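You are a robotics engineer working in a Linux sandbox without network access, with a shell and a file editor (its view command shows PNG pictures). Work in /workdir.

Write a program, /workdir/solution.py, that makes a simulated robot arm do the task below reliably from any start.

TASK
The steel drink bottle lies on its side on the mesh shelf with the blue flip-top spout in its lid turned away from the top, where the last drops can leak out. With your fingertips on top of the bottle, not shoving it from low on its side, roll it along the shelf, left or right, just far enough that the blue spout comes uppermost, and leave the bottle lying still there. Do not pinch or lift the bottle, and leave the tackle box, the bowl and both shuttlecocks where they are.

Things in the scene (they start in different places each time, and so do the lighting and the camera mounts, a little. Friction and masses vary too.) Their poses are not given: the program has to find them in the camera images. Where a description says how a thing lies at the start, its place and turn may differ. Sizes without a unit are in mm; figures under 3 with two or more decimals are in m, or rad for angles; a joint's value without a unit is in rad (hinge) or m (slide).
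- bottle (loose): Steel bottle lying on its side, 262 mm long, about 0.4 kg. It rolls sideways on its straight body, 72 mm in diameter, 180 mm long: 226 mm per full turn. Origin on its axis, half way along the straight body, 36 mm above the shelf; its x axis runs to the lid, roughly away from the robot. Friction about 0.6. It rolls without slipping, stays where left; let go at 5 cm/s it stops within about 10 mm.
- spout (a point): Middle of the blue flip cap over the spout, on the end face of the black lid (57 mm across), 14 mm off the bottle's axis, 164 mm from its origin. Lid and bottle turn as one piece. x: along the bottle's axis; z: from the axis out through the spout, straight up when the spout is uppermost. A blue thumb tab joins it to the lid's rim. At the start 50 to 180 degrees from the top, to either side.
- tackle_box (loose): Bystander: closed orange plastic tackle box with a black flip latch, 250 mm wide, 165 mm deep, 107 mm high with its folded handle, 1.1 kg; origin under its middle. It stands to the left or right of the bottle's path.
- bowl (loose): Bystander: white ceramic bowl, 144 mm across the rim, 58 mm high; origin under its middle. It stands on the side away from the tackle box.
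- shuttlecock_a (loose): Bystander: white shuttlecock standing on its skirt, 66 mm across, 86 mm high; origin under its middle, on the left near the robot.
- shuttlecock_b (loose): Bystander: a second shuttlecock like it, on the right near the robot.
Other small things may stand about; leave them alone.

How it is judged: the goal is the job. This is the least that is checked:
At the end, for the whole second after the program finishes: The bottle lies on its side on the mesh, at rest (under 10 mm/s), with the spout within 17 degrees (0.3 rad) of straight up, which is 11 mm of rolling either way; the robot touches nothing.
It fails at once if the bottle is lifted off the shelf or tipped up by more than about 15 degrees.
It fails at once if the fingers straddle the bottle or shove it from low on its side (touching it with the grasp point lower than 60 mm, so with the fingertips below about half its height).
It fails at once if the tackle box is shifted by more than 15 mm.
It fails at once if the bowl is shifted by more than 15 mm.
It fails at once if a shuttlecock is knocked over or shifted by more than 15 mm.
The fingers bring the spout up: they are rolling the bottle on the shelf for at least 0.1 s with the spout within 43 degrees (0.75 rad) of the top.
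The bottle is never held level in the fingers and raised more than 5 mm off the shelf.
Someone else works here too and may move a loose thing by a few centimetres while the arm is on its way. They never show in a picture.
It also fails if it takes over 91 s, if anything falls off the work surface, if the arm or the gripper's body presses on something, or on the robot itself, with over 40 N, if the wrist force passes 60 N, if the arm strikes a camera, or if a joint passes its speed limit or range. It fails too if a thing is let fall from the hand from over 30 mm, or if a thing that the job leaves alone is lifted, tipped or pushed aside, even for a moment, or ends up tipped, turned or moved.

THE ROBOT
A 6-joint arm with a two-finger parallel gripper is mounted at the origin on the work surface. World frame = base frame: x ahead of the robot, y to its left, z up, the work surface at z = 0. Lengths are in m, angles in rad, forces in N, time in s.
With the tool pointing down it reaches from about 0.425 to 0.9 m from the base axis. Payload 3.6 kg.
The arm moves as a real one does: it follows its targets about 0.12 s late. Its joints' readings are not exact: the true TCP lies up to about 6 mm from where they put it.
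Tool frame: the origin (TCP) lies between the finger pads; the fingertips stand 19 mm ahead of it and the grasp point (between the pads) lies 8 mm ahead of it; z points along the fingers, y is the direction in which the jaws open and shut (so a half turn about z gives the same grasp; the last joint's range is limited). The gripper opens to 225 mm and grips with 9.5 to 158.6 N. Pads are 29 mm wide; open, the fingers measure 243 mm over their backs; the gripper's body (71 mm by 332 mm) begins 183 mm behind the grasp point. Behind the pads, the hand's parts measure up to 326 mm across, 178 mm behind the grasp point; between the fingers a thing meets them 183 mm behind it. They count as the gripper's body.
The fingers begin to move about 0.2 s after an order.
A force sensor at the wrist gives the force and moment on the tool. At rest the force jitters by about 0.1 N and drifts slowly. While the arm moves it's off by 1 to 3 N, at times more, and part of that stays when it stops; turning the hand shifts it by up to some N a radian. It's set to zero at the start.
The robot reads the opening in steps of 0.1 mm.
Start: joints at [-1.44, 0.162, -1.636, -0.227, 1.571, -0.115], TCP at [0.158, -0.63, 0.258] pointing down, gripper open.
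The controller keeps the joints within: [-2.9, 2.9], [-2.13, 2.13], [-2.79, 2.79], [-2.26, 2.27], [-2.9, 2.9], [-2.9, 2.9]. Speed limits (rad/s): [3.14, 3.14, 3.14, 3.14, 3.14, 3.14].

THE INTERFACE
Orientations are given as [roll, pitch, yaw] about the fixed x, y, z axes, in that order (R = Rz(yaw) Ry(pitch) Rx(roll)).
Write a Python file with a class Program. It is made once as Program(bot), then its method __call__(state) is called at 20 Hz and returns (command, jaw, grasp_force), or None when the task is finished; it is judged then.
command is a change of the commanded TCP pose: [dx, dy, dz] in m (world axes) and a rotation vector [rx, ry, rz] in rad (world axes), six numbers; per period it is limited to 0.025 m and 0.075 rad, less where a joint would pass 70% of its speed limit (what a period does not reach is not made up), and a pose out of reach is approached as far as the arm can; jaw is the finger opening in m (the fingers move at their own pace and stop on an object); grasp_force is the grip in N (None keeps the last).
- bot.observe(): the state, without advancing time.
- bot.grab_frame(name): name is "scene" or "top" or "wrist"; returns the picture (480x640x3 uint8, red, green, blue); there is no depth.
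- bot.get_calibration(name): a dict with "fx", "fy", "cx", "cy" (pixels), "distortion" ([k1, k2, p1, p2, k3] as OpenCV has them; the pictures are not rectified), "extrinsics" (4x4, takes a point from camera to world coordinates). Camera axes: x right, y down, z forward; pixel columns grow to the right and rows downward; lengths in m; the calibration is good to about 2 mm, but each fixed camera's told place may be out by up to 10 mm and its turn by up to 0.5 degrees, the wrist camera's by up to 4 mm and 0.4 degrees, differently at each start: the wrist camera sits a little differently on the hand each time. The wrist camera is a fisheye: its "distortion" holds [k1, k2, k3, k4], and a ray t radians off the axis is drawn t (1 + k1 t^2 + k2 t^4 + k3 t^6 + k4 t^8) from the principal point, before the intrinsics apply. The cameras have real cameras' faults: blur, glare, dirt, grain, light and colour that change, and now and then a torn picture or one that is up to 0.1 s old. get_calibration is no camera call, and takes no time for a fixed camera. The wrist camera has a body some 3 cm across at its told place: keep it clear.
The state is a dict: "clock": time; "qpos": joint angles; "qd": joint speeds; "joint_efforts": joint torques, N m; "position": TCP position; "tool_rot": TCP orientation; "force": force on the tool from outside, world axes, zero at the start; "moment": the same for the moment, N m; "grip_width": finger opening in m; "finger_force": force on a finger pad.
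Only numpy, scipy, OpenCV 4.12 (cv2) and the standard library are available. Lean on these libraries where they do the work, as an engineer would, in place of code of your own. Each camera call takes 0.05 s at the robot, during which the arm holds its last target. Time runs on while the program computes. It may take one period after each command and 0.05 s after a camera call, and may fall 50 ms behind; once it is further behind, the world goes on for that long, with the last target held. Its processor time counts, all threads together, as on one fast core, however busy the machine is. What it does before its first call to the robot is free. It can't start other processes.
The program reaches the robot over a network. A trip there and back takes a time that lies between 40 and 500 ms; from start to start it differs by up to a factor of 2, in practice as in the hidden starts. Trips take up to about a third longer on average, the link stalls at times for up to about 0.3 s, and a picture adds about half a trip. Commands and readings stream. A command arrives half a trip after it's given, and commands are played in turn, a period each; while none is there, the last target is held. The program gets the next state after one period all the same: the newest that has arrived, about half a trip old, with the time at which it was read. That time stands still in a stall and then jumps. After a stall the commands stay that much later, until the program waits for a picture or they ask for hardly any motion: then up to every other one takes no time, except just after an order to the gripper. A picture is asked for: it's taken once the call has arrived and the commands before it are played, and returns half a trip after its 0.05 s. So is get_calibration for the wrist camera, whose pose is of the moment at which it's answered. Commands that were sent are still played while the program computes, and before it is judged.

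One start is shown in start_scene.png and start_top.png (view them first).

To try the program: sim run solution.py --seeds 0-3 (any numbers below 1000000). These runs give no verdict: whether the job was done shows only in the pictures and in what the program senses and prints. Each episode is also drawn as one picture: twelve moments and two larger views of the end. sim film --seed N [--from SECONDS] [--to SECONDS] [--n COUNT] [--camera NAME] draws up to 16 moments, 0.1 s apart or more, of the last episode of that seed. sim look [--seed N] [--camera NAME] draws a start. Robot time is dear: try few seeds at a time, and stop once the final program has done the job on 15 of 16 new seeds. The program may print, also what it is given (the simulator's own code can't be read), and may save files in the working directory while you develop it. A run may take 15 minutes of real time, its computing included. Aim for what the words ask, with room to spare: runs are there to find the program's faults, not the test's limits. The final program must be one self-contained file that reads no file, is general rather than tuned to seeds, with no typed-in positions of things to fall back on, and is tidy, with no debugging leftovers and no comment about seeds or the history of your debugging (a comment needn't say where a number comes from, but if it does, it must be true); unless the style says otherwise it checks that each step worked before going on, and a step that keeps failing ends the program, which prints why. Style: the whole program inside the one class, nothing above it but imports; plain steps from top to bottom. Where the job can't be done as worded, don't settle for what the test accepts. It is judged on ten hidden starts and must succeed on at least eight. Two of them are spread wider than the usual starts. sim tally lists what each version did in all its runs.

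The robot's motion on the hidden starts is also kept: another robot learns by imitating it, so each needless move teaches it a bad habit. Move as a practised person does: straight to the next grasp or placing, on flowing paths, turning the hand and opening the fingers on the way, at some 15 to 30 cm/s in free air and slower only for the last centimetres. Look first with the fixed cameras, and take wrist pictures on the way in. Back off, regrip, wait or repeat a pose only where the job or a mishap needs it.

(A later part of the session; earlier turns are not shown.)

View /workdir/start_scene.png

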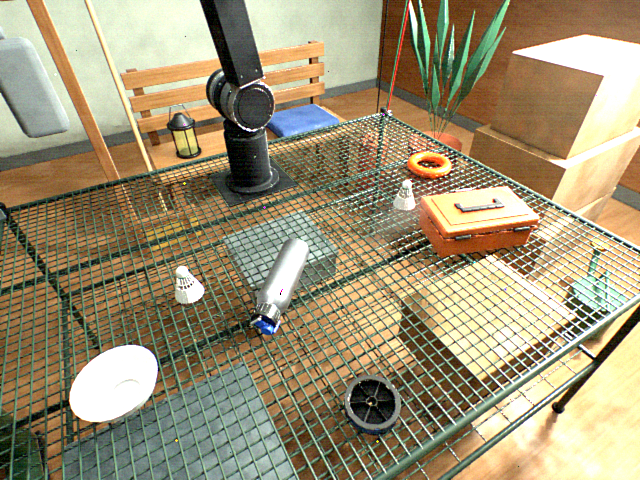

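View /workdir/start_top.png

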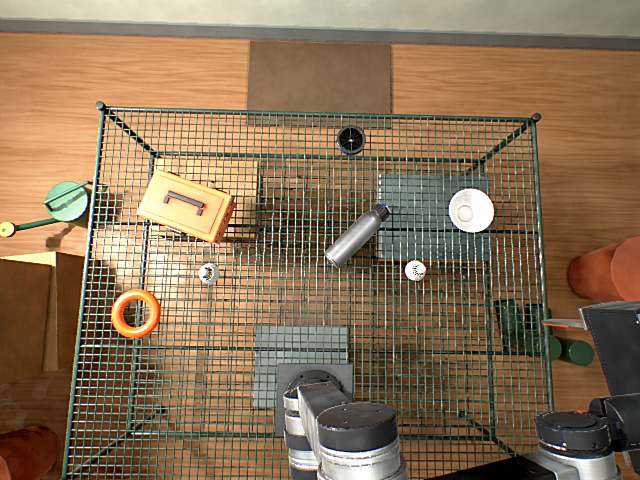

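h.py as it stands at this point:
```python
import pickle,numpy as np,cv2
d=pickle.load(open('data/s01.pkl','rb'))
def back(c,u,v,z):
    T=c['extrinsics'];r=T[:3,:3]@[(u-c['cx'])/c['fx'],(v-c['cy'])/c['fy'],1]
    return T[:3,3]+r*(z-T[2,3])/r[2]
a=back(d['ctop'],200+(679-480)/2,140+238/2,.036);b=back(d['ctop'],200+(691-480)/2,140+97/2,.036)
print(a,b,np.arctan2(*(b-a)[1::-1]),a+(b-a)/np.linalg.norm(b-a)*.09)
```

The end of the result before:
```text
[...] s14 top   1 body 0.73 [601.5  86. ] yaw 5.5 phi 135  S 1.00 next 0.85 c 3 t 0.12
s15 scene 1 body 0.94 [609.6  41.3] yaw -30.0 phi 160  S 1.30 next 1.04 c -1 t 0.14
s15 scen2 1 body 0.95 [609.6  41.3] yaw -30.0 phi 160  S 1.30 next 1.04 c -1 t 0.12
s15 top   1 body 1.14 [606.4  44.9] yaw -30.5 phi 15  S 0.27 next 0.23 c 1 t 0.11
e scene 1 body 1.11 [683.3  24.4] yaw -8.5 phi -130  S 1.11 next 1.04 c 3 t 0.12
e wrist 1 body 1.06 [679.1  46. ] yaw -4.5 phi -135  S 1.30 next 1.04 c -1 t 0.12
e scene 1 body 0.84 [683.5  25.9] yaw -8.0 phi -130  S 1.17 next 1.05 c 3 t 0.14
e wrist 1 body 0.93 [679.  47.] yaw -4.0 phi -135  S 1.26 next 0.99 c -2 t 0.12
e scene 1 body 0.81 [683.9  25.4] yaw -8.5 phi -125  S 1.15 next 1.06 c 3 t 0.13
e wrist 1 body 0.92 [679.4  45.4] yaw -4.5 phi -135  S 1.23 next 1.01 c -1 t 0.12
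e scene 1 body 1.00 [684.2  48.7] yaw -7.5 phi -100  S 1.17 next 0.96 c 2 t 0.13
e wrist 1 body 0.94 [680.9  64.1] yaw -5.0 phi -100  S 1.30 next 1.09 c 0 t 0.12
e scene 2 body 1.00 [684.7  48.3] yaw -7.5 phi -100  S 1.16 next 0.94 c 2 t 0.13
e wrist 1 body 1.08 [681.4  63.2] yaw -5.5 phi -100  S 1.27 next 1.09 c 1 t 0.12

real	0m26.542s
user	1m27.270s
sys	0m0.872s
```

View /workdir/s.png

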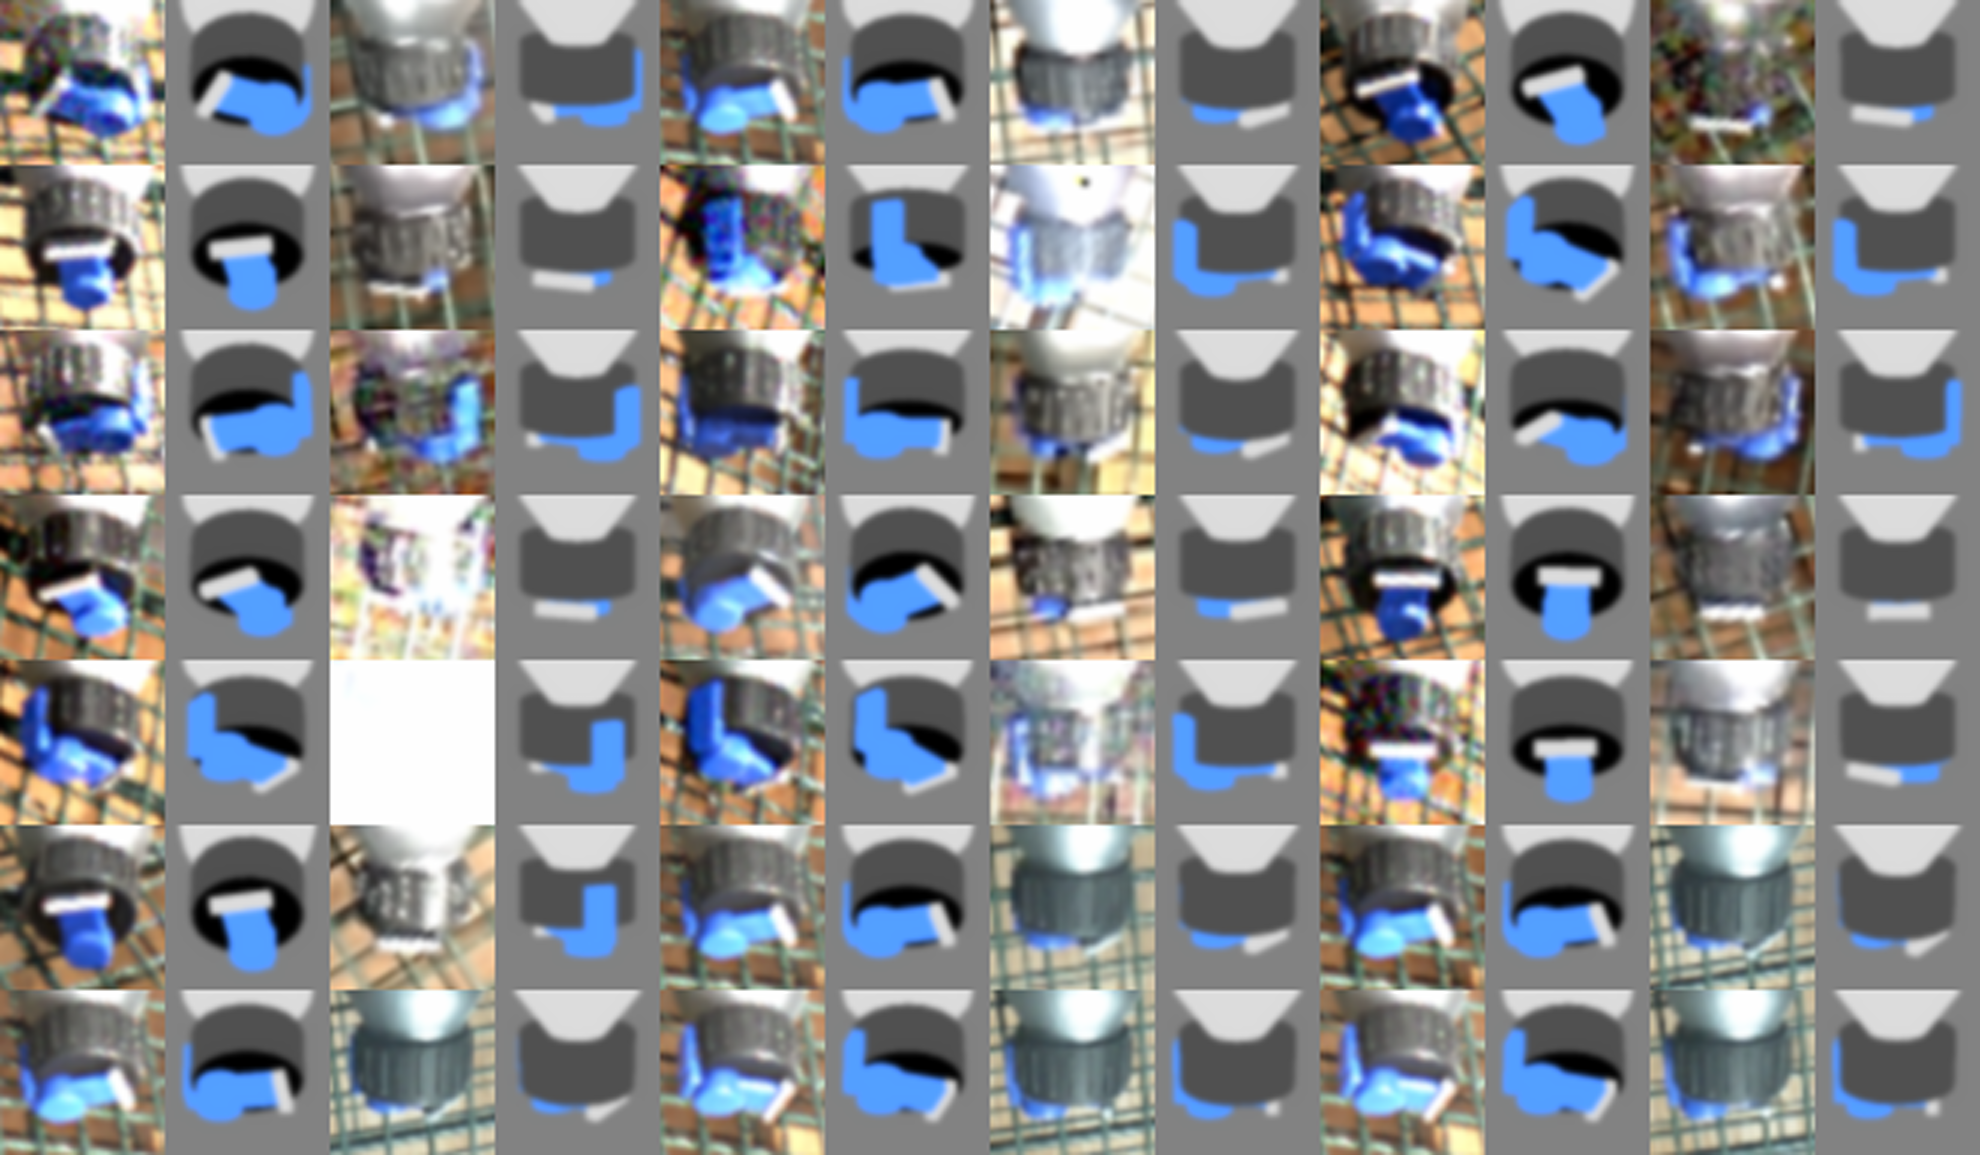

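```bash
cd /workdir; python3 - <<'E'
import pickle,numpy as np
from scipy.spatial.transform import Rotation as R
np.set_printoptions(precision=4,suppress=True)
log,pics=pickle.load(open('ex/e1.pkl','rb'));d=pickle.load(open('data/s01.pkl','rb'))
for c,st in [(d['cwrist'],d['st'])]+[(p[2],p[3]) for p in pics[::2]]:
    T=np.eye(4);T[:3,:3]=R.from_euler('xyz',st['tool_rot']).as_matrix();T[:3,3]=st['position']
    M=np.linalg.inv(T)@c['extrinsics'];print(M[:3,3],R.from_matrix(M[:3,:3]).as_rotvec())
E
cat > solution.py <<'E'
import cv2
import numpy as np
from scipy.spatial.transform import Rotation


class Program:
    """Roll the bottle under the fingertips until its spout is uppermost.

    A bottle pose is (origin, yaw, spin). Spin is the spout's angle from the top, positive
    toward the bottle's left, so it grows as the bottle rolls to the left.
    """

    PERIOD = 0.05
    UP = np.array([0.0, 0.0, 1.0])

    RADIUS = 0.036
    LID_FACE = 0.158           # from the bottle's origin to the end face of its lid
    SPINS = np.radians(np.arange(-180, 180, 5))

    TOUCH_Z = 0.091            # TCP height with the fingertips on top of the bottle
    TIP_HALF_WIDTH = 0.0135    # half the flat of a fingertip, in the rolling direction
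    JAW = 0.01
    HOVER = 0.022              # gap between fingertips and bottle while looking
    GLIDE = 1.5                # travel along the bottle per unit of descent when landing
    PRESS = 14.0               # N
    MAX_STROKE = np.radians(92)
    GOOD_ENOUGH = np.radians(9)
    MAX_STROKES = 7

    class Failure(Exception):
        """A step that keeps failing."""

    def __init__(self, bot):
        self.bot = bot
        self.steps = self.job()
        self.touch_z = None

    def __call__(self, state):
        self.state = state
        try:
            command = next(self.steps, None)
        except self.Failure as why:
            print(f"Giving up: {why}")
            return None
        return None if command is None else (command, self.JAW, 20.0)

    # ------------------------------------------------------------------ the job

    def job(self):
        self.target = np.array(self.state["position"])
        self.target_rot = Rotation.from_euler("xyz", self.state["tool_rot"])
        self.wrist = self.bot.get_calibration("wrist")
        self.wrist_mount = np.linalg.inv(self.tool_pose()) @ self.wrist["extrinsics"]

        bottle = self.find_bottle()
        yield from self.fly_to(self.hover_point(bottle), bottle[1])
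        bottle = self.look_closely(bottle)

        for _ in range(self.MAX_STROKES):
            if (yield from self.land(bottle)):
                bottle = yield from self.roll(bottle)
            yield from self.lift_off(bottle)
            bottle = self.look_closely(bottle)
            if abs(bottle[2]) < self.GOOD_ENOUGH:
                print(f"Done: the spout is {np.degrees(bottle[2]):.0f} degrees from the top.")
                return
        raise self.Failure(f"the spout is still {np.degrees(bottle[2]):.0f} degrees from the top")

    # ------------------------------------------------------------------ stroke geometry

    @staticmethod
    def axes(yaw):
        """Unit vectors along the bottle toward its lid, and to its left."""
        return np.array([np.cos(yaw), np.sin(yaw), 0]), np.array([-np.sin(yaw), np.cos(yaw), 0])

    def plan_stroke(self, bottle):
        """Rolling direction, and the first and last contact (see tip_offset) of the next stroke."""
        _, yaw, spin = bottle
        forward = -np.copysign(1, spin) * self.axes(yaw)[1]
        length = self.RADIUS * abs(spin) / max(1, np.ceil(abs(spin) / self.MAX_STROKE))
        first = -min(length / 2, max(self.TIP_HALF_WIDTH, length / 2 - 0.009))
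        return forward, first, first + length

    def tip_offset(self, contact):
        """The fingertips' offset (forward, up) from the top of the bottle.

        `contact` grows with the distance rolled and is zero with the tips centred on top. The
        bottle rolls along their flat, and beyond it their edge rides round with its surface.
        """
        flat = np.clip(contact, -self.TIP_HALF_WIDTH, self.TIP_HALF_WIDTH)
        angle = (contact - flat) / self.RADIUS
        return flat + self.RADIUS * np.sin(angle), self.RADIUS * (np.cos(angle) - 1)

    def glide_point(self, bottle, gap):
        """TCP position on the landing path, `gap` above the expected touch."""
        origin, yaw, _ = bottle
        forward, first, _ = self.plan_stroke(bottle)
        ahead, up = self.tip_offset(first)
        point = origin + forward * ahead + self.axes(yaw)[0] * (0.01 + self.GLIDE * gap)
        point[2] = (self.touch_z or self.TOUCH_Z) + up + gap
        return point

    def hover_point(self, bottle):
        return self.glide_point(bottle, self.HOVER)

    # ------------------------------------------------------------------ motion

    def step_to(self, point, rot=None):
        """The command that takes the target pose to `point` and `rot`."""
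        rot = self.target_rot if rot is None else rot
        command = np.r_[point - self.target, (rot * self.target_rot.inv()).as_rotvec()]
        self.target, self.target_rot = np.array(point), rot
        return command

    def turn_towards(self, yaw):
        """A function of 0..1 that turns the hand until its jaws open along the bottle."""
        start = self.target_rot
        goal = Rotation.from_euler("xyz", [np.pi, 0, yaw - np.pi / 2])
        turn = (goal * start.inv()).as_rotvec()
        return lambda u: Rotation.from_rotvec(turn * u) * start

    def eased(self, seconds, ramp=0.5):
        """Progress 0..1, one value a period, with smooth ramps over the share `ramp` at both ends."""
        n = max(4, int(np.ceil(seconds / self.PERIOD)))
        t = (np.arange(n) + 0.5) / n
        speed = np.sin(np.pi / 2 * np.minimum(1, np.minimum(t, 1 - t) / ramp)) ** 2
        return np.cumsum(speed) / speed.sum()

    def fly_to(self, goal, yaw):
        """Swing round the base, staying high over the other things until near the bottle."""
        start, turn = self.target, self.turn_towards(yaw)
        a, b = (np.array([np.hypot(*p[:2]), np.arctan2(p[1], p[0])]) for p in (start, goal))
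        for u in self.eased(0.8 + np.linalg.norm(goal - start) / 0.27, ramp=0.27):
            reach, bearing = a + (b - a) * u
            z = start[2] + (goal[2] - start[2]) * u ** 4
            yield self.step_to(np.array([reach * np.cos(bearing), reach * np.sin(bearing), z]), turn(u))

    def land(self, bottle):
        """Set the fingertips on the bottle; False if it was not felt where it was seen.

        They glide in along its axis toward the base: that way the arm yields most, so the
        force builds slowly enough for the delayed readings.
        """
        self.force_zero = np.array(self.state["force"])
        margin = 0.007 if self.touch_z is None else 0.002
        start, turn = self.target, self.turn_towards(bottle[1])
        creep = self.glide_point(bottle, -0.005 * self.PERIOD) - self.glide_point(bottle, 0)
        near = self.glide_point(bottle, margin)
        progress = self.eased(0.5 + np.linalg.norm(near - start) / 0.1)
        for i, u in enumerate(progress, 1):
            aside = near - start - creep * len(progress)
            yield self.step_to(start + aside * u + creep * i, turn(u))
        floor = self.glide_point(bottle, -0.012)[2]
        while self.force()[2] < 3 and self.state["finger_force"] < 0.5:
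            if self.target[2] < floor:
                print("The bottle was not felt where it was seen; looking again.")
                return False
            late = self.state["position"][2] - self.target[2] > 0.0045
            yield self.step_to(self.target + (0 if late else creep))
        self.touch_z = self.state["position"][2] - self.tip_offset(self.plan_stroke(bottle)[1])[1]
        return True

    def roll(self, bottle):
        """One stroke with a steady light press; returns the pose the bottle should now have."""
        origin, yaw, spin = bottle
        forward, first, last = self.plan_stroke(bottle)
        along = self.axes(yaw)[0]
        start, (ahead0, up0) = self.target, self.tip_offset(first)
        give = rolled = 0.0
        for u in self.eased(0.6 + (last - first) / 0.016, ramp=0.2):
            press = self.force()[2]
            if press > 42:
                print("Pressing too hard; ending this stroke early.")
                break
            give += (press - self.PRESS) * 1e-4 * self.PERIOD
            rolled = (last - first) * u
            ahead, up = self.tip_offset(first + rolled)
            yield self.step_to(start + forward * (rolled + ahead - ahead0)
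                               + self.UP * (up - up0 + give) + along * give)
        return origin + forward * rolled, yaw, spin - np.copysign(rolled / self.RADIUS, spin)

    def lift_off(self, bottle):
        """Rise off the bottle and, if it needs more rolling, curve back to the next landing path."""
        start, goal = self.target, self.hover_point(bottle)
        if abs(bottle[2]) < self.GOOD_ENOUGH:
            goal[:2] = start[:2]
        crest = np.array([start[0], start[1], goal[2] + 0.01])
        for u in self.eased(0.6 + np.linalg.norm(goal - start) / 0.15):
            rise = 1 - (1 - u) ** 3
            point = start + (goal - start) * u ** 3
            point[2] = start[2] + (goal[2] - start[2]) * rise
            yield self.step_to(point)

    def force(self):
        return self.state["force"] - self.force_zero

    def tool_pose(self):
        state = self.bot.observe()
        pose = np.eye(4)
        pose[:3, :3] = Rotation.from_euler("xyz", state["tool_rot"]).as_matrix()
        pose[:3, 3] = state["position"]
        return pose

    # ------------------------------------------------------------------ looking

    def view(self, name):
        """A picture and the calibration that goes with it."""
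        image = self.bot.grab_frame(name).astype(np.float32)
        if name == "wrist":
            return image, dict(self.wrist, extrinsics=self.tool_pose() @ self.wrist_mount)
        return image, self.bot.get_calibration(name)

    def find_bottle(self):
        """Search the shelf with the fixed cameras for a blue patch with a bottle behind it."""
        for name in ("scene", "top") * 3:
            view = self.view(name)
            yaws = np.radians(np.arange(-66, 67, 3))
            bodies = [self.fit_body(view, lid, yaws, 0.04) for lid in self.blue_patches(view)]
            if not bodies:
                continue
            _, lid, yaw = max(bodies, key=lambda body: body[0])
            outline, origin, yaw, match = self.refine(view, lid, yaw)
            if outline > 0.4 and match.max() > 0.8:
                return origin, yaw, self.best_spin(match)
        raise self.Failure("the fixed cameras do not show the bottle")

    def look_closely(self, bottle):
        """Measure the bottle afresh, as it may have been moved: its place comes from the wrist
        camera, its spin from the wrist and scene cameras together."""
        origin, yaw, _ = bottle
        lid = origin + self.axes(yaw)[0] * self.LID_FACE
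        yaws = yaw + np.radians(np.arange(-24, 25, 3))
        for _ in range(4):
            views = [self.view("scene"), self.view("wrist")]
            scene, wrist = (self.refine(v, *self.fit_body(v, lid, yaws, 0.075)[1:]) for v in views)
            match = scene[3] + wrist[3]
            if wrist[0] > 0.4 and match.max() > 1.6:
                return wrist[1], wrist[2], self.best_spin(match)
        raise self.Failure("the bottle cannot be made out under the hand")

    def refine(self, view, lid, yaw):
        """From a rough lid position and yaw: (outline score, origin, yaw, match per spin)."""
        _, lid = self.fit_lid(view, lid, yaw, self.SPINS[::3], slide=36)
        outline, lid, yaw = self.fit_body(view, lid, yaw + np.radians(np.arange(-4, 4.1, 0.5)), 0.012)
        match, lid = self.fit_lid(view, lid, yaw, self.SPINS, slide=6)
        return outline, lid - self.axes(yaw)[0] * self.LID_FACE, yaw, match

    def best_spin(self, match):
        """The middle of the peak of the match scores."""
        weight = np.maximum(0, match - (match.max() - 0.04))
        return np.angle(weight @ np.exp(1j * self.SPINS))

    @staticmethod
    def plane_picture(view, centre, column_step, row_step, size):
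        """Resample a picture onto a plane in the world; `size` is (columns, rows)."""
        image, cal = view
        to_camera = np.linalg.inv(cal["extrinsics"])
        corner = centre - column_step * (size[0] - 1) / 2 - row_step * (size[1] - 1) / 2
        rays = to_camera[:3, :3] @ np.c_[column_step, row_step, corner]
        rays[:, 2] += to_camera[:3, 3]
        matrix = np.array([[cal["fx"], 0, cal["cx"]], [0, cal["fy"], cal["cy"]], [0, 0, 1]])
        distortion = np.asarray(cal["distortion"], float)
        lens = cv2.fisheye if len(distortion) == 4 else cv2
        maps = lens.initUndistortRectifyMap(
            matrix, distortion, np.eye(3), np.linalg.inv(rays), size, cv2.CV_32FC1)
        return cv2.remap(image, *maps, cv2.INTER_LINEAR, borderMode=cv2.BORDER_REPLICATE)

    @staticmethod
    def blueness(image):
        return np.clip(image[..., 2] - (image[..., 0] + image[..., 1]) / 2 - 15, 0, 60)

    def blue_patches(self, view):
        """World positions of the strongest small blue patches in front of the robot."""
        centre, cell = np.array([0.68, 0, self.RADIUS]), 0.003
        x, y = self.axes(0)
        shelf = self.plane_picture(view, centre, x * cell, y * cell, (181, 301))
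        blue = self.blueness(cv2.GaussianBlur(shelf, (0, 0), 1))
        blue = cv2.GaussianBlur(blue, (0, 0), 3) - cv2.GaussianBlur(blue, (0, 0), 12)
        peaks = (blue == cv2.dilate(blue, np.ones((25, 25)))) & (blue > 0.3 * blue.max())
        strongest = np.argwhere(peaks)[np.argsort(-blue[peaks])[:3]]
        return [centre + cell * (x * (column - 90) + y * (row - 150)) for row, column in strongest]

    def fit_body(self, view, lid, yaws, reach):
        """Find the straight body behind `lid`, up to `reach` aside: (score, lid, yaw).

        Along its axis the steel is smooth, while the mesh on both sides of it is rough.
        """
        image, cal = view
        grey = cv2.GaussianBlur(cv2.cvtColor(image, cv2.COLOR_RGB2GRAY), (0, 0), 0.6)
        eye, cell, band = cal["extrinsics"][:3, 3], 0.001, 0.01
        shifts = np.arange(-reach, reach + cell / 4, cell / 2)
        half_rows = int((reach + 0.075) / cell)
        across = np.arange(-half_rows, half_rows + 1) * cell
        fits = []
        for yaw in yaws:
            along, left = self.axes(yaw)
            strip = self.plane_picture((grey, cal), lid - along * self.LID_FACE,
                                       along * 0.003, left * cell, (51, len(across)))
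            rough = np.log(np.abs(strip[:, 2:] - strip[:, :-2]) + 3).mean(axis=1)
            total = (np.cumsum(rough) - rough / 2) * cell

            def mean(a, b):
                return (np.interp(b, across, total) - np.interp(a, across, total)) / (b - a)

            # Where the lines of sight that graze the body meet the plane of its axis.
            aside, height = (eye - lid) @ left, eye[2] - self.RADIUS
            sight = np.arctan2(aside - shifts, height)
            graze = np.arcsin(self.RADIUS / np.hypot(aside - shifts, height))
            low, high = aside - height * np.tan(sight + graze), aside - height * np.tan(sight - graze)
            outside = (mean(low - band, low) + mean(high, high + band)) / 2
            inside = 0.35 * (mean(low, low + band) + mean(high - band, high)) + 0.3 * mean(low, high)
            score = outside - inside
            fits.append((score.max(), lid + left * shifts[score.argmax()], yaw))
        return max(fits, key=lambda fit: fit[0])

    def fit_lid(self, view, lid, yaw, spins, slide):
        """Match drawings of the lid at each spin, sliding them `slide` cells along the axis.

        Returns the match per spin (at most 1.5) and the corrected lid position.
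        """
        cell, size, play = 0.0015, 55, 3
        along, left = self.axes(yaw)
        eye = view[1]["extrinsics"][:3, 3] - lid
        distance = np.linalg.norm(eye)
        right = np.cross(eye, along)
        right /= np.linalg.norm(right)
        frame = np.c_[right, np.cross(right, eye / distance), eye / distance]
        seen = self.plane_picture(view, lid, frame[:, 0] * cell, frame[:, 1] * cell,
                                  (size + 2 * play, size + 2 * slide))
        seen = cv2.GaussianBlur(seen, (0, 0), 0.7)
        blue, grey = self.blueness(seen), seen.mean(axis=2)

        parts, scores = self.lid_parts(), []
        for spin in spins:
            spout = self.UP * np.cos(spin) + left * np.sin(spin)
            to_view = np.c_[along, np.cross(spout, along), spout].T @ frame
            model_blue, model_grey = self.draw_lid(parts, to_view, distance, cell, size)
            score = 0.5 * cv2.matchTemplate(grey, model_grey, cv2.TM_CCOEFF_NORMED)
            if model_blue.max() > 30:
                score += cv2.matchTemplate(blue, model_blue, cv2.TM_CCOEFF_NORMED)
            scores.append(score)
        scores = np.array(scores) - 0.003 * np.arange(-play, play + 1) ** 2
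        row = np.unravel_index(scores.argmax(), scores.shape)[1]
        return scores.max(axis=(1, 2)), lid + along * (row - slide) * cell / (along @ frame[:, 1])

    def lid_parts(self):
        """Convex parts of the bottle's head: name -> (points about the lid's face, (blue, grey)).

        Sizes are in mm in the bottle's frame, z through the spout.
        """
        turn = np.linspace(0, 2 * np.pi, 20, endpoint=False)

        def discs(*sections, z=0):
            return np.vstack([np.c_[np.full(20, x), r * np.cos(turn), z + r * np.sin(turn)]
                              for x, r in sections])

        def box(xs, half_width, zs):
            return np.array([(x, y, z) for x in xs for y in (-half_width, half_width) for z in zs])

        steel, blue = (0, 220), (255, 160)
        parts = {
            "shoulder": (discs((90, 36), (105, 33), (130, 18)), steel),
            "lid": (discs((130.5, 28.5), (157.5, 28.5)), (0, 80)),
            "face": (discs((157.5, 27)), (0, 0)),
            "tab": (box((137, 166), 7, (25, 31)), blue),
            "strap": (box((159.5, 166), 10, (-16, 14)), blue),
            "cap": (discs((157, 11.5), (172, 11.5), z=14), blue),
            "pin": (box((162, 168), 15, (-20.5, -14.5)), steel),
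        }
        return {name: (points / 1000 - [self.LID_FACE, 0, 0], colour)
                for name, (points, colour) in parts.items()}

    @staticmethod
    def draw_lid(parts, to_view, distance, cell, size):
        """Paint the parts from far to near; returns a blueness and a brightness picture."""
        face_shows, spout_is_near = to_view[0, 2] > 0, to_view[2, 2] > 0
        order = {
            (True, True): "shoulder lid face pin strap cap tab",
            (True, False): "shoulder tab lid face cap strap pin",
            (False, True): "pin strap cap lid shoulder tab",
            (False, False): "tab cap strap pin lid shoulder",
        }[face_shows, spout_is_near]
        fine = 3 * size
        canvas = np.full((fine, fine, 2), (0, 130), np.uint8)
        for name in order.split():
            points, colour = parts[name]
            points = points @ to_view
            pixels = points[:, :2] * distance / (distance - points[:, 2:]) * 3 / cell + (fine - 1) / 2
            hull = cv2.convexHull(np.round(pixels * 16).astype(np.int32))
            cv2.fillConvexPoly(canvas, hull, colour, shift=4)
        canvas = cv2.resize(canvas, (size, size), interpolation=cv2.INTER_AREA).astype(np.float32)
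        return cv2.split(cv2.GaussianBlur(canvas, (0, 0), 1))
E
cat > dbg_tail.py <<'E'

import pickle, os
_P=Program
class Program(_P):
    def __init__(s,bot):
        super().__init__(bot); s.log=[]; s.views=[]; s.ph=''; s.looks=[]
        s.id=len(os.listdir('/workdir/runs')); s.save(); print('run id',s.id)
    def save(s):
        pickle.dump(dict(log=s.log,views=s.views,looks=s.looks),open('/workdir/runs/r%03d.pkl'%s.id,'wb'))
    def __call__(s,st):
        r=super().__call__(st)
        s.log.append((s.ph,dict(st),s.target.copy()))
        if r is None or (st['force'][2]>48): s.save()
        return r
    def view(s,n):
        v=super().view(n); s.views.append((n,v[0].astype(np.uint8),v[1],len(s.log))); return v
    def refine(s,v,lid,yaw):
        r=super().refine(v,lid,yaw); print('    view outline %.2f'%r[0],(r[1][:2]*1e3).round(1),'yaw %.1f spin %.0f match %.2f'%(np.degrees(r[2]),np.degrees(s.best_spin(r[3])),r[3].max())); return r
    def look_closely(s,b):
        r=super().look_closely(b); s.looks.append((len(s.log),b,r))
        print('t %.1f look: expected'%s.bot.observe()['clock'],(b[0][:2]*1e3).round(1),'%.0f'%np.degrees(b[2]),'got',(r[0][:2]*1e3).round(1),'%.0f'%np.degrees(r[2])); return r
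    def land(s,b):
        s.ph='land'; r=yield from super().land(b); print('  touch_z',s.touch_z); return r
    def roll(s,b):
        s.ph='roll'; n=len(s.log); r=yield from super().roll(b)
        print('  F',[int(round(l[1]['force'][2])) for l in s.log[n::3]]); return r
    def lift_off(s,b):
        s.ph='lift'; n=len(s.log); yield from super().lift_off(b)
        print('  lift F',[int(round(l[1]['force'][2])) for l in s.log[n::3]])
E
mkdir -p runs; cat > go.sh <<'E'
cat solution.py dbg_tail.py > dev.py; sim run dev.py --seeds $1
E
cat > pl.py <<'E'
import pickle,sys,numpy as np
np.set_printoptions(precision=1,suppress=True,linewidth=200)
d=pickle.load(open('runs/r%03d.pkl'%int(sys.argv[1]),'rb'));k=int(sys.argv[2]) if len(sys.argv)>2 else 3
for i,(ph,st,p) in enumerate(d['log']):
    lk=[l for l in d['looks'] if l[0]<=i]
    if ph and i%k==0 and lk:
        o,y,_=lk[-1][2];M=np.array([[np.cos(y),np.sin(y),0],[-np.sin(y),np.cos(y),0],[0,0,1]]);o=o*[1,1,0]
        print(i,ph,'%.2f'%st['clock'],M@(p-o)*1e3,M@(st['position']-o)*1e3,M@st['force'],'%.1f'%st['finger_force'],st['joint_efforts'][:4])
E
sh go.sh 1; python3 pl.py 0
```

```text
[ 0.083  -0.0227 -0.2742] [-0.1607 -0.1614  1.5656]
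[ 0.083  -0.0227 -0.2742] [-0.1607 -0.1614  1.5656]
[ 0.083  -0.0226 -0.2742] [-0.1608 -0.1614  1.5656]
[ 0.083  -0.0227 -0.2742] [-0.1608 -0.1614  1.5656]
[ 0.083  -0.0227 -0.2743] [-0.1607 -0.1615  1.5655]
[ 0.083  -0.0227 -0.2742] [-0.1607 -0.1615  1.5656]
seed 1: ran (21.85 s, 0.77 s of it while the program computed)
  peaks (forces smoothed over 0.04 s; joint_speed as a share of its limit): {'wrist_N': 18.56, 'joint_speed': 0.2}
  printed:
    run id 0
        view outline 1.08 [532.   47.7] yaw -7.5 spin -132 match 1.17
        view outline 0.78 [532.   47.7] yaw -7.5 spin -131 match 1.17
        view outline 0.66 [527.7  56.9] yaw -6.0 spin -135 match 1.26
    t 5.5 look: expected [532.   47.7] -132 got [527.7  56.9] -134
      touch_z 0.09157497035491285
      F [1, 4, 8, 9, 8, 8, 7, 7, 7, 10, 11, 13, 14, 16, 18, 16, 13, 3, 6, 7, 8, 9]
      lift F [9, 9, 9, 6, -2, 0, 2]
        view outline 0.85 [533.1  88. ] yaw -4.0 spin -65 match 1.10
        view outline 0.67 [530.7  99.8] yaw -6.0 spin -70 match 1.24
    t 13.4 look: expected [532.1  98.6] -67 got [530.7  99.8] -67
      touch_z 0.09154879423612189
      F [1, 5, 7, 8, 8, 8, 8, 8, 10, 11, 13, 15, 16, 18, 17, 15, 11, 4, 6, 7, 7, 8]
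      lift F [8, 9, 8, 5, -1, 1]
        view outline 0.89 [537.5 131.2] yaw -6.0 spin -0 match 1.15
        view outline 1.08 [533.3 140.5] yaw -4.5 spin -1 match 1.27
    t 20.4 look: expected [535.1 141.5] -0 got [533.3 140.5] -1
    Done: the spout is -1 degrees from the top.
seed 1 drawn, picture: /workdir/pics/film_19_1.png
1 run
75 land 4.41 [ 47.4 -23.3 112.7] [ 51.5 -34.  125.3] [-1.1  0.9  0.4] 0.0 [ 11.3 -17.6  19.9 -18.3]
78 land 5.62 [ 44.7 -22.6 111.2] [ 47.9 -23.6 113.5] [-0.7 -0.3  0.6] 0.0 [ 13.  -17.1  18.8 -17.9]
81 land 5.77 [ 38.3 -20.1 107.7] [ 47.8 -23.6 113.5] [-0.9 -0.3  0.7] 0.0 [ 13.  -17.4  18.5 -18.1]
84 land 5.92 [ 30.  -16.7 103.3] [ 46.9 -23.6 112.5] [-0.6 -1.5  0.8] 0.0 [ 14.4 -30.3  17.4 -17.9]
87 land 6.07 [ 23.6 -14.2  99.8] [ 42.7 -22.3 108.5] [ 0.2 -0.8  1.2] 0.0 [ 13.6 -72.9  16.5 -18.1]
90 land 6.22 [ 20.9 -13.5  98.3] [ 35.3 -19.6 104.2] [-0.7 -0.1  0.6] 0.0 [ 13.3 -72.4  16.9 -18.3]
93 land 6.38 [ 19.8 -13.5  97.5] [ 27.5 -16.1 101.3] [-1.5 -0.   0.1] 0.0 [ 12.6 -69.9  17.7 -18.1]
96 land 6.52 [ 18.6 -13.5  96.8] [ 22.7 -14.3  99.3] [-1.1 -0.4  0.2] 0.0 [ 12.5 -69.2  18.1 -18.1]
99 land 6.67 [ 17.5 -13.5  96. ] [ 20.6 -13.8  98.4] [-0.7 -0.3  0.8] 0.0 [ 12.9 -69.2  17.5 -18. ]
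102 land 6.82 [ 16.4 -13.5  95.2] [ 19.6 -13.8  97.8] [-0.6 -0.2  0.1] 0.0 [ 12.9 -69.2  17.3 -18. ]
105 land 6.97 [ 15.3 -13.5  94.5] [ 18.4 -13.8  97.1] [-0.4 -0.2  0.7] 0.0 [ 13.  -69.1  17.2 -18. ]
108 land 7.12 [ 14.1 -13.5  93.8] [ 17.3 -13.8  96.3] [-1.  -0.3  0.5] 0.0 [ 12.9 -69.   17.2 -18. ]
111 land 7.27 [ 13.  -13.5  93. ] [ 16.2 -13.8  95.6] [-0.6 -0.7  0.3] 0.0 [ 12.9 -68.8  17.1 -18. ]
114 land 7.42 [ 11.9 -13.5  92.2] [ 15.  -13.8  94.8] [-1.  -0.6  0.3] 0.0 [ 12.9 -68.7  17.  -18. ]
117 land 7.57 [ 10.8 -13.5  91.5] [ 13.9 -13.8  94.1] [-1.1 -0.4  0.4] 0.0 [ 13.  -68.6  17.  -18. ]
120 land 7.72 [  9.6 -13.5  90.8] [ 12.7 -13.8  93.3] [-0.4 -0.4  0.4] 0.0 [ 13.  -68.4  16.9 -18. ]
123 land 7.87 [  8.5 -13.5  90. ] [ 11.7 -13.8  92.6] [-0.6 -0.4  0.5] 0.0 [ 12.9 -68.3  16.8 -18. ]
126 land 8.02 [  7.4 -13.5  89.2] [ 10.5 -13.8  91.8] [-0.5 -0.4  0.7] 0.0 [ 13.  -68.2  16.7 -18. ]
129 roll 8.17 [  7.2 -13.3  89.1] [ 10.  -13.8  91.5] [ 1.7 -0.3  3. ] 1.2 [ 13.2 -66.2  14.3 -16.5]
132 roll 8.32 [  7.1 -12.   88.9] [  9.6 -13.7  91.5] [ 4.2 -0.5  6.7] 3.1 [ 13.5 -63.3  10.9 -14.3]
135 roll 8.47 [ 7.  -9.  88.8] [  9.4 -13.7  91.5] [ 5.6 -0.5  8.1] 3.9 [ 13.8 -61.9   9.7 -13.4]
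138 roll 8.62 [ 6.9 -4.6 88.7] [  9.4 -13.3  91.5] [ 5.6 -0.5  8.4] 4.1 [ 14.1 -60.    9.5 -13.3]
141 roll 8.78 [ 6.8  0.2 88.6] [  9.1 -11.4  91.5] [ 5.4 -0.6  7.3] 3.6 [ 14.3 -53.1  11.8 -13.7]
144 roll 8.93 [ 6.7  5.1 88.5] [ 8.4 -8.1 91.5] [ 4.9 -0.7  7.2] 3.5 [ 14.2 -42.   17.1 -13.9]
147 roll 9.07 [ 6.6  9.9 88.4] [ 7.5 -3.6 91.5] [ 5.3 -0.9  6.9] 3.4 [ 13.9 -28.8  23.9 -13.8]
150 roll 9.22 [ 6.4 14.7 88.3] [ 6.6  0.9 91.5] [ 5.  -0.4  7.3] 3.3 [ 13.9 -15.7  30.7 -13.8]
153 roll 9.37 [ 6.3 19.6 88.2] [ 5.5  5.7 91.5] [ 5.8 -0.6  9.2] 4.2 [ 13.7  -6.2  38.3 -13.6]
156 roll 9.52 [ 6.3 24.4 88.2] [ 5.4 10.5 91.4] [ 7.3 -0.4 10.6] 5.0 [ 14.3  -6.5  38.4 -12. ]
159 roll 9.67 [ 6.2 29.2 88.1] [ 5.3 15.3 91.4] [ 6.6 -0.5 11.9] 5.8 [ 14.1  -6.1  38.3 -11.8]
162 roll 9.82 [ 6.2 34.1 88.1] [ 5.3 20.1 91.4] [ 4.6 -0.6 13.7] 6.6 [ 14.   -5.8  38.8 -11.4]
165 roll 9.97 [ 6.2 38.9 88.1] [ 5.2 25.  91.4] [ 2.1 -0.8 14.6] 7.4 [ 13.6  -5.6  39.5 -10.8]
168 roll 10.12 [ 6.2 43.8 88.1] [ 5.2 29.9 91.3] [-0.4 -0.7 16.7] 8.2 [ 13.3  -5.5  40.5 -10. ]
171 roll 10.27 [ 6.3 48.6 87.9] [ 5.2 34.8 91.3] [-2.  -0.6 16.5] 8.1 [13.  -6.  41.8 -8.9]
174 roll 10.42 [ 6.3 53.4 87.6] [ 5.1 39.6 91.2] [-2.5  0.1 13.7] 6.7 [12.8 -7.6 43.4 -7.8]
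177 roll 10.57 [ 6.2 58.2 87. ] [ 5.  44.4 90.9] [-2.2  0.2 10.4] 5.2 [12.7 -9.1 44.6 -6.9]
180 roll 10.72 [ 6.1 62.9 86.2] [ 4.9 49.5 90.1] [-1.6 -0.5  4.1] 2.0 [ 12.9 -11.6  47.9  -4.4]
183 roll 10.87 [ 6.  66.8 85.4] [ 5.6 54.2 89.2] [-3.3  0.4  6.4] 3.1 [ 12.5 -12.6  47.3  -4.6]
186 roll 11.03 [ 5.8 69.1 84.8] [ 5.3 59.2 88.3] [-1.3  0.7  7.4] 3.5 [ 12.5 -11.5  45.6  -7.4]
189 roll 11.17 [ 5.8 69.9 84.6] [ 4.8 63.4 87.3] [0.8 0.8 8.4] 4.0 [ 12.4 -11.   43.7 -10.7]
192 lift 11.32 [ 5.7 70.  84.6] [ 4.3 67.  86.4] [2.6 1.8 9.2] 4.4 [ 12.3 -10.6  41.9 -14. ]
195 lift 11.47 [ 5.7 70.  88. ] [ 4.1 68.8 85.9] [2.6 1.5 9.2] 4.5 [ 12.2 -10.6  41.9 -14.2]
198 lift 11.62 [ 6.  69.7 98.4] [ 4.1 69.4 85.8] [2.5 1.6 9.1] 4.5 [ 12.4 -10.6  41.3 -14.3]
201 lift 11.78 [  9.1  66.1 108.8] [ 4.2 69.5 85.9] [-0.6  0.9  6.3] 3.1 [ 12.3 -37.7  45.8  -6.8]
204 lift 11.92 [ 20.1  54.  113. ] [ 3.5 69.4 87.8] [-1.2 -0.2 -1.8] 0.0 [ 10.8 -77.   52.4  -4.2]
207 lift 12.07 [ 34.9  37.5 113.6] [ 4.9 69.6 99.9] [-0.5 -0.1  0.1] 0.0 [-15.8 -68.6  50.7  -4. ]
210 lift 12.22 [ 42.4  29.1 113.6] [ 10.6  65.2 109.6] [-1.6  1.5  1.7] 0.0 [-17.  -64.8  51.3  -4.4]
213 land 12.38 [ 44.2 -14.5 113.3] [ 27.1   7.  117. ] [-0.7 -0.6  1.8] 0.0 [-14.  -10.8  50.4  -3.9]
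216 land 13.57 [ 41.4 -14.4 111.6] [ 44.6 -14.8 114.1] [-0.7 -0.3  0.4] 0.0 [-10.7 -17.8  51.2  -4.9]
219 land 13.72 [ 34.8 -14.2 107.4] [ 44.6 -14.8 114.1] [-1.1 -0.5  0.3] 0.0 [-10.4 -18.1  50.7  -5.1]
222 land 13.87 [ 25.7 -13.9 101.6] [ 44.6 -14.8 114. ] [-0.6 -0.1  0.4] 0.0 [ -7.8 -30.3  28.6 -12.1]
225 land 14.02 [ 17.9 -13.6  96.7] [ 41.6 -15.2 111. ] [ 0.2 -0.5  0.8] 0.0 [  0.8 -70.2  15.9 -18.2]
228 land 14.18 [ 14.  -13.5  94.2] [ 32.6 -16.2 104.3] [ 0.1 -1.1  0.8] 0.0 [ 14.7 -73.3  16.6 -18.5]
231 land 14.32 [ 13.  -13.5  93.6] [ 23.9 -15.5  99.7] [-1.2 -0.4  0.1] 0.0 [ 12.9 -70.9  17.2 -18.3]
234 land 14.47 [ 12.3 -13.5  93.1] [ 16.9 -14.6  96. ] [-1.5  0.2 -0.3] 0.0 [ 12.7 -69.9  17.9 -18.1]
237 land 14.62 [ 11.1 -13.5  92.3] [ 13.7 -14.   94.4] [-1.  -0.1 -0. ] 0.0 [ 12.8 -69.5  17.7 -17.9]
240 land 14.78 [ 10.  -13.5  91.6] [ 13.  -13.8  94. ] [-0.2 -0.2  0.3] 0.0 [ 13.  -69.6  16.7 -18. ]
243 land 14.93 [  8.9 -13.5  90.8] [ 12.  -13.8  93.4] [-0.8 -0.4  0.5] 0.0 [ 13.  -69.6  17.  -18. ]
246 land 15.07 [  7.8 -13.5  90.1] [ 10.9 -13.8  92.6] [-0.5 -0.3  0.3] 0.0 [ 13.  -69.4  16.9 -18. ]
249 land 15.22 [  6.6 -13.5  89.3] [  9.8 -13.8  91.9] [-0.8 -0.4  0.1] 0.0 [ 12.9 -69.3  16.9 -18. ]
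252 roll 15.37 [  6.1 -13.4  88.9] [  9.1 -13.7  91.6] [ 1.4 -0.6  2.7] 1.1 [ 13.3 -67.5  14.7 -16.6]
255 roll 15.52 [  5.9 -12.6  88.8] [  8.8 -13.7  91.5] [ 4.4 -0.4  6.1] 2.9 [ 13.7 -64.7  11.3 -14.5]
258 roll 15.68 [  5.8 -10.2  88.7] [  8.5 -13.6  91.5] [ 5.3 -0.6  8.3] 4.1 [ 14.  -62.8   9.7 -13.3]
261 roll 15.82 [ 5.7 -6.2 88.5] [  8.5 -13.4  91.5] [ 6.2 -0.4  8.1] 4.1 [ 14.4 -61.2   9.2 -13. ]
264 roll 15.97 [ 5.6 -1.4 88.4] [  8.1 -12.2  91.5] [ 5.3 -0.8  8.3] 3.9 [ 14.5 -54.4  11.  -13.6]
267 roll 16.12 [ 5.5  3.4 88.3] [ 7.4 -9.5 91.5] [ 5.8 -1.   7.5] 3.8 [ 14.6 -41.3  17.4 -13.7]
270 roll 16.27 [ 5.4  8.3 88.2] [ 6.3 -5.4 91.5] [ 5.3 -0.1  7.7] 3.7 [ 14.4 -23.9  26.6 -13.5]
273 roll 16.42 [ 5.2 13.1 88.1] [ 4.9 -0.8 91.5] [ 5.6 -0.5  7.6] 3.6 [ 14.2  -5.5  36.9 -13. ]
276 roll 16.57 [ 5.2 18.  88. ] [ 4.5  3.9 91.4] [ 7.8 -0.4 10.3] 5.1 [ 14.6  -7.3  38.4 -11.8]
279 roll 16.72 [ 5.1 22.8 87.9] [ 4.4  8.5 91.4] [ 6.3 -0.4 11.7] 5.6 [ 14.5  -7.1  38.6 -11.4]
282 roll 16.88 [ 5.  27.7 87.9] [ 4.4 13.6 91.4] [ 4.3 -0.6 13.1] 6.5 [ 14.1  -6.8  39.1 -10.7]
285 roll 17.02 [ 5.  32.5 87.9] [ 4.3 18.3 91.4] [ 2.  -0.7 15. ] 7.3 [ 13.7  -6.6  39.9 -10. ]
288 roll 17.17 [ 5.  37.3 87.9] [ 4.3 23.2 91.4] [-0.9 -0.5 16.9] 8.2 [13.2 -6.5 41.  -8.9]
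291 roll 17.32 [ 5.1 42.2 87.9] [ 4.3 28.4 91.3] [-4.4 -0.8 17.7] 9.0 [12.7 -6.5 42.5 -7.6]
294 roll 17.47 [ 5.1 47.  87.8] [ 4.2 33.  91.2] [-5.8 -0.3 17.3] 8.4 [12.3 -7.5 44.  -6.2]
297 roll 17.62 [ 5.1 51.9 87.4] [ 4.2 38.1 91.1] [-6.7  0.1 13.5] 6.6 [12.  -9.7 46.2 -4.4]
300 roll 17.77 [ 5.  56.6 86.9] [ 4.2 43.  90.9] [-3.7 -0.2  6.4] 3.0 [ 12.6 -13.2  48.2  -3.2]
303 roll 17.92 [ 4.8 61.4 86.1] [ 4.2 47.4 90.1] [-1.2  0.   4.9] 2.3 [ 12.9 -13.2  47.5  -3.8]
306 roll 18.07 [ 4.7 65.7 85.3] [ 4.6 52.4 89.1] [-2.2  0.6  6.5] 3.0 [ 12.5 -13.8  47.1  -4.3]
309 roll 18.22 [ 4.5 68.6 84.6] [ 4.3 57.1 88.3] [-0.9  0.3  7.2] 3.2 [ 12.6 -13.2  45.9  -6.4]
312 roll 18.38 [ 4.4 69.8 84.2] [ 3.8 61.9 87.3] [0.9 0.9 7.6] 3.5 [ 12.6 -13.   44.3  -9.4]
315 roll 18.52 [ 4.3 70.  84. ] [ 3.3 65.7 86.3] [2.2 1.6 8.3] 3.8 [ 12.5 -12.7  42.7 -12.3]
318 lift 18.67 [ 4.3 70.  87.4] [ 2.9 67.9 85.7] [4.  1.5 8.4] 4.1 [ 12.5 -12.4  41.5 -14.4]
321 lift 18.82 [  4.3  70.  101.7] [ 2.8 68.9 85.4] [3.3 1.5 8.2] 4.0 [ 12.6 -12.5  41.3 -14.1]
324 lift 18.97 [  4.3  70.  112. ] [ 2.8 69.1 85.3] [2.3 0.8 7.2] 3.9 [ 12.7 -28.7  43.9 -10. ]
327 lift 19.12 [  4.3  70.  113.5] [ 1.9 68.8 88.5] [-1.5 -1.1 -3.2] 0.0 [ 12.4 -81.1  53.9  -4.2]
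330 lift 19.27 [  4.3  70.  113.5] [  2.6  69.  101.7] [-0.3 -0.6  0.7] 0.0 [ 12.3 -70.2  49.8  -4. ]
```

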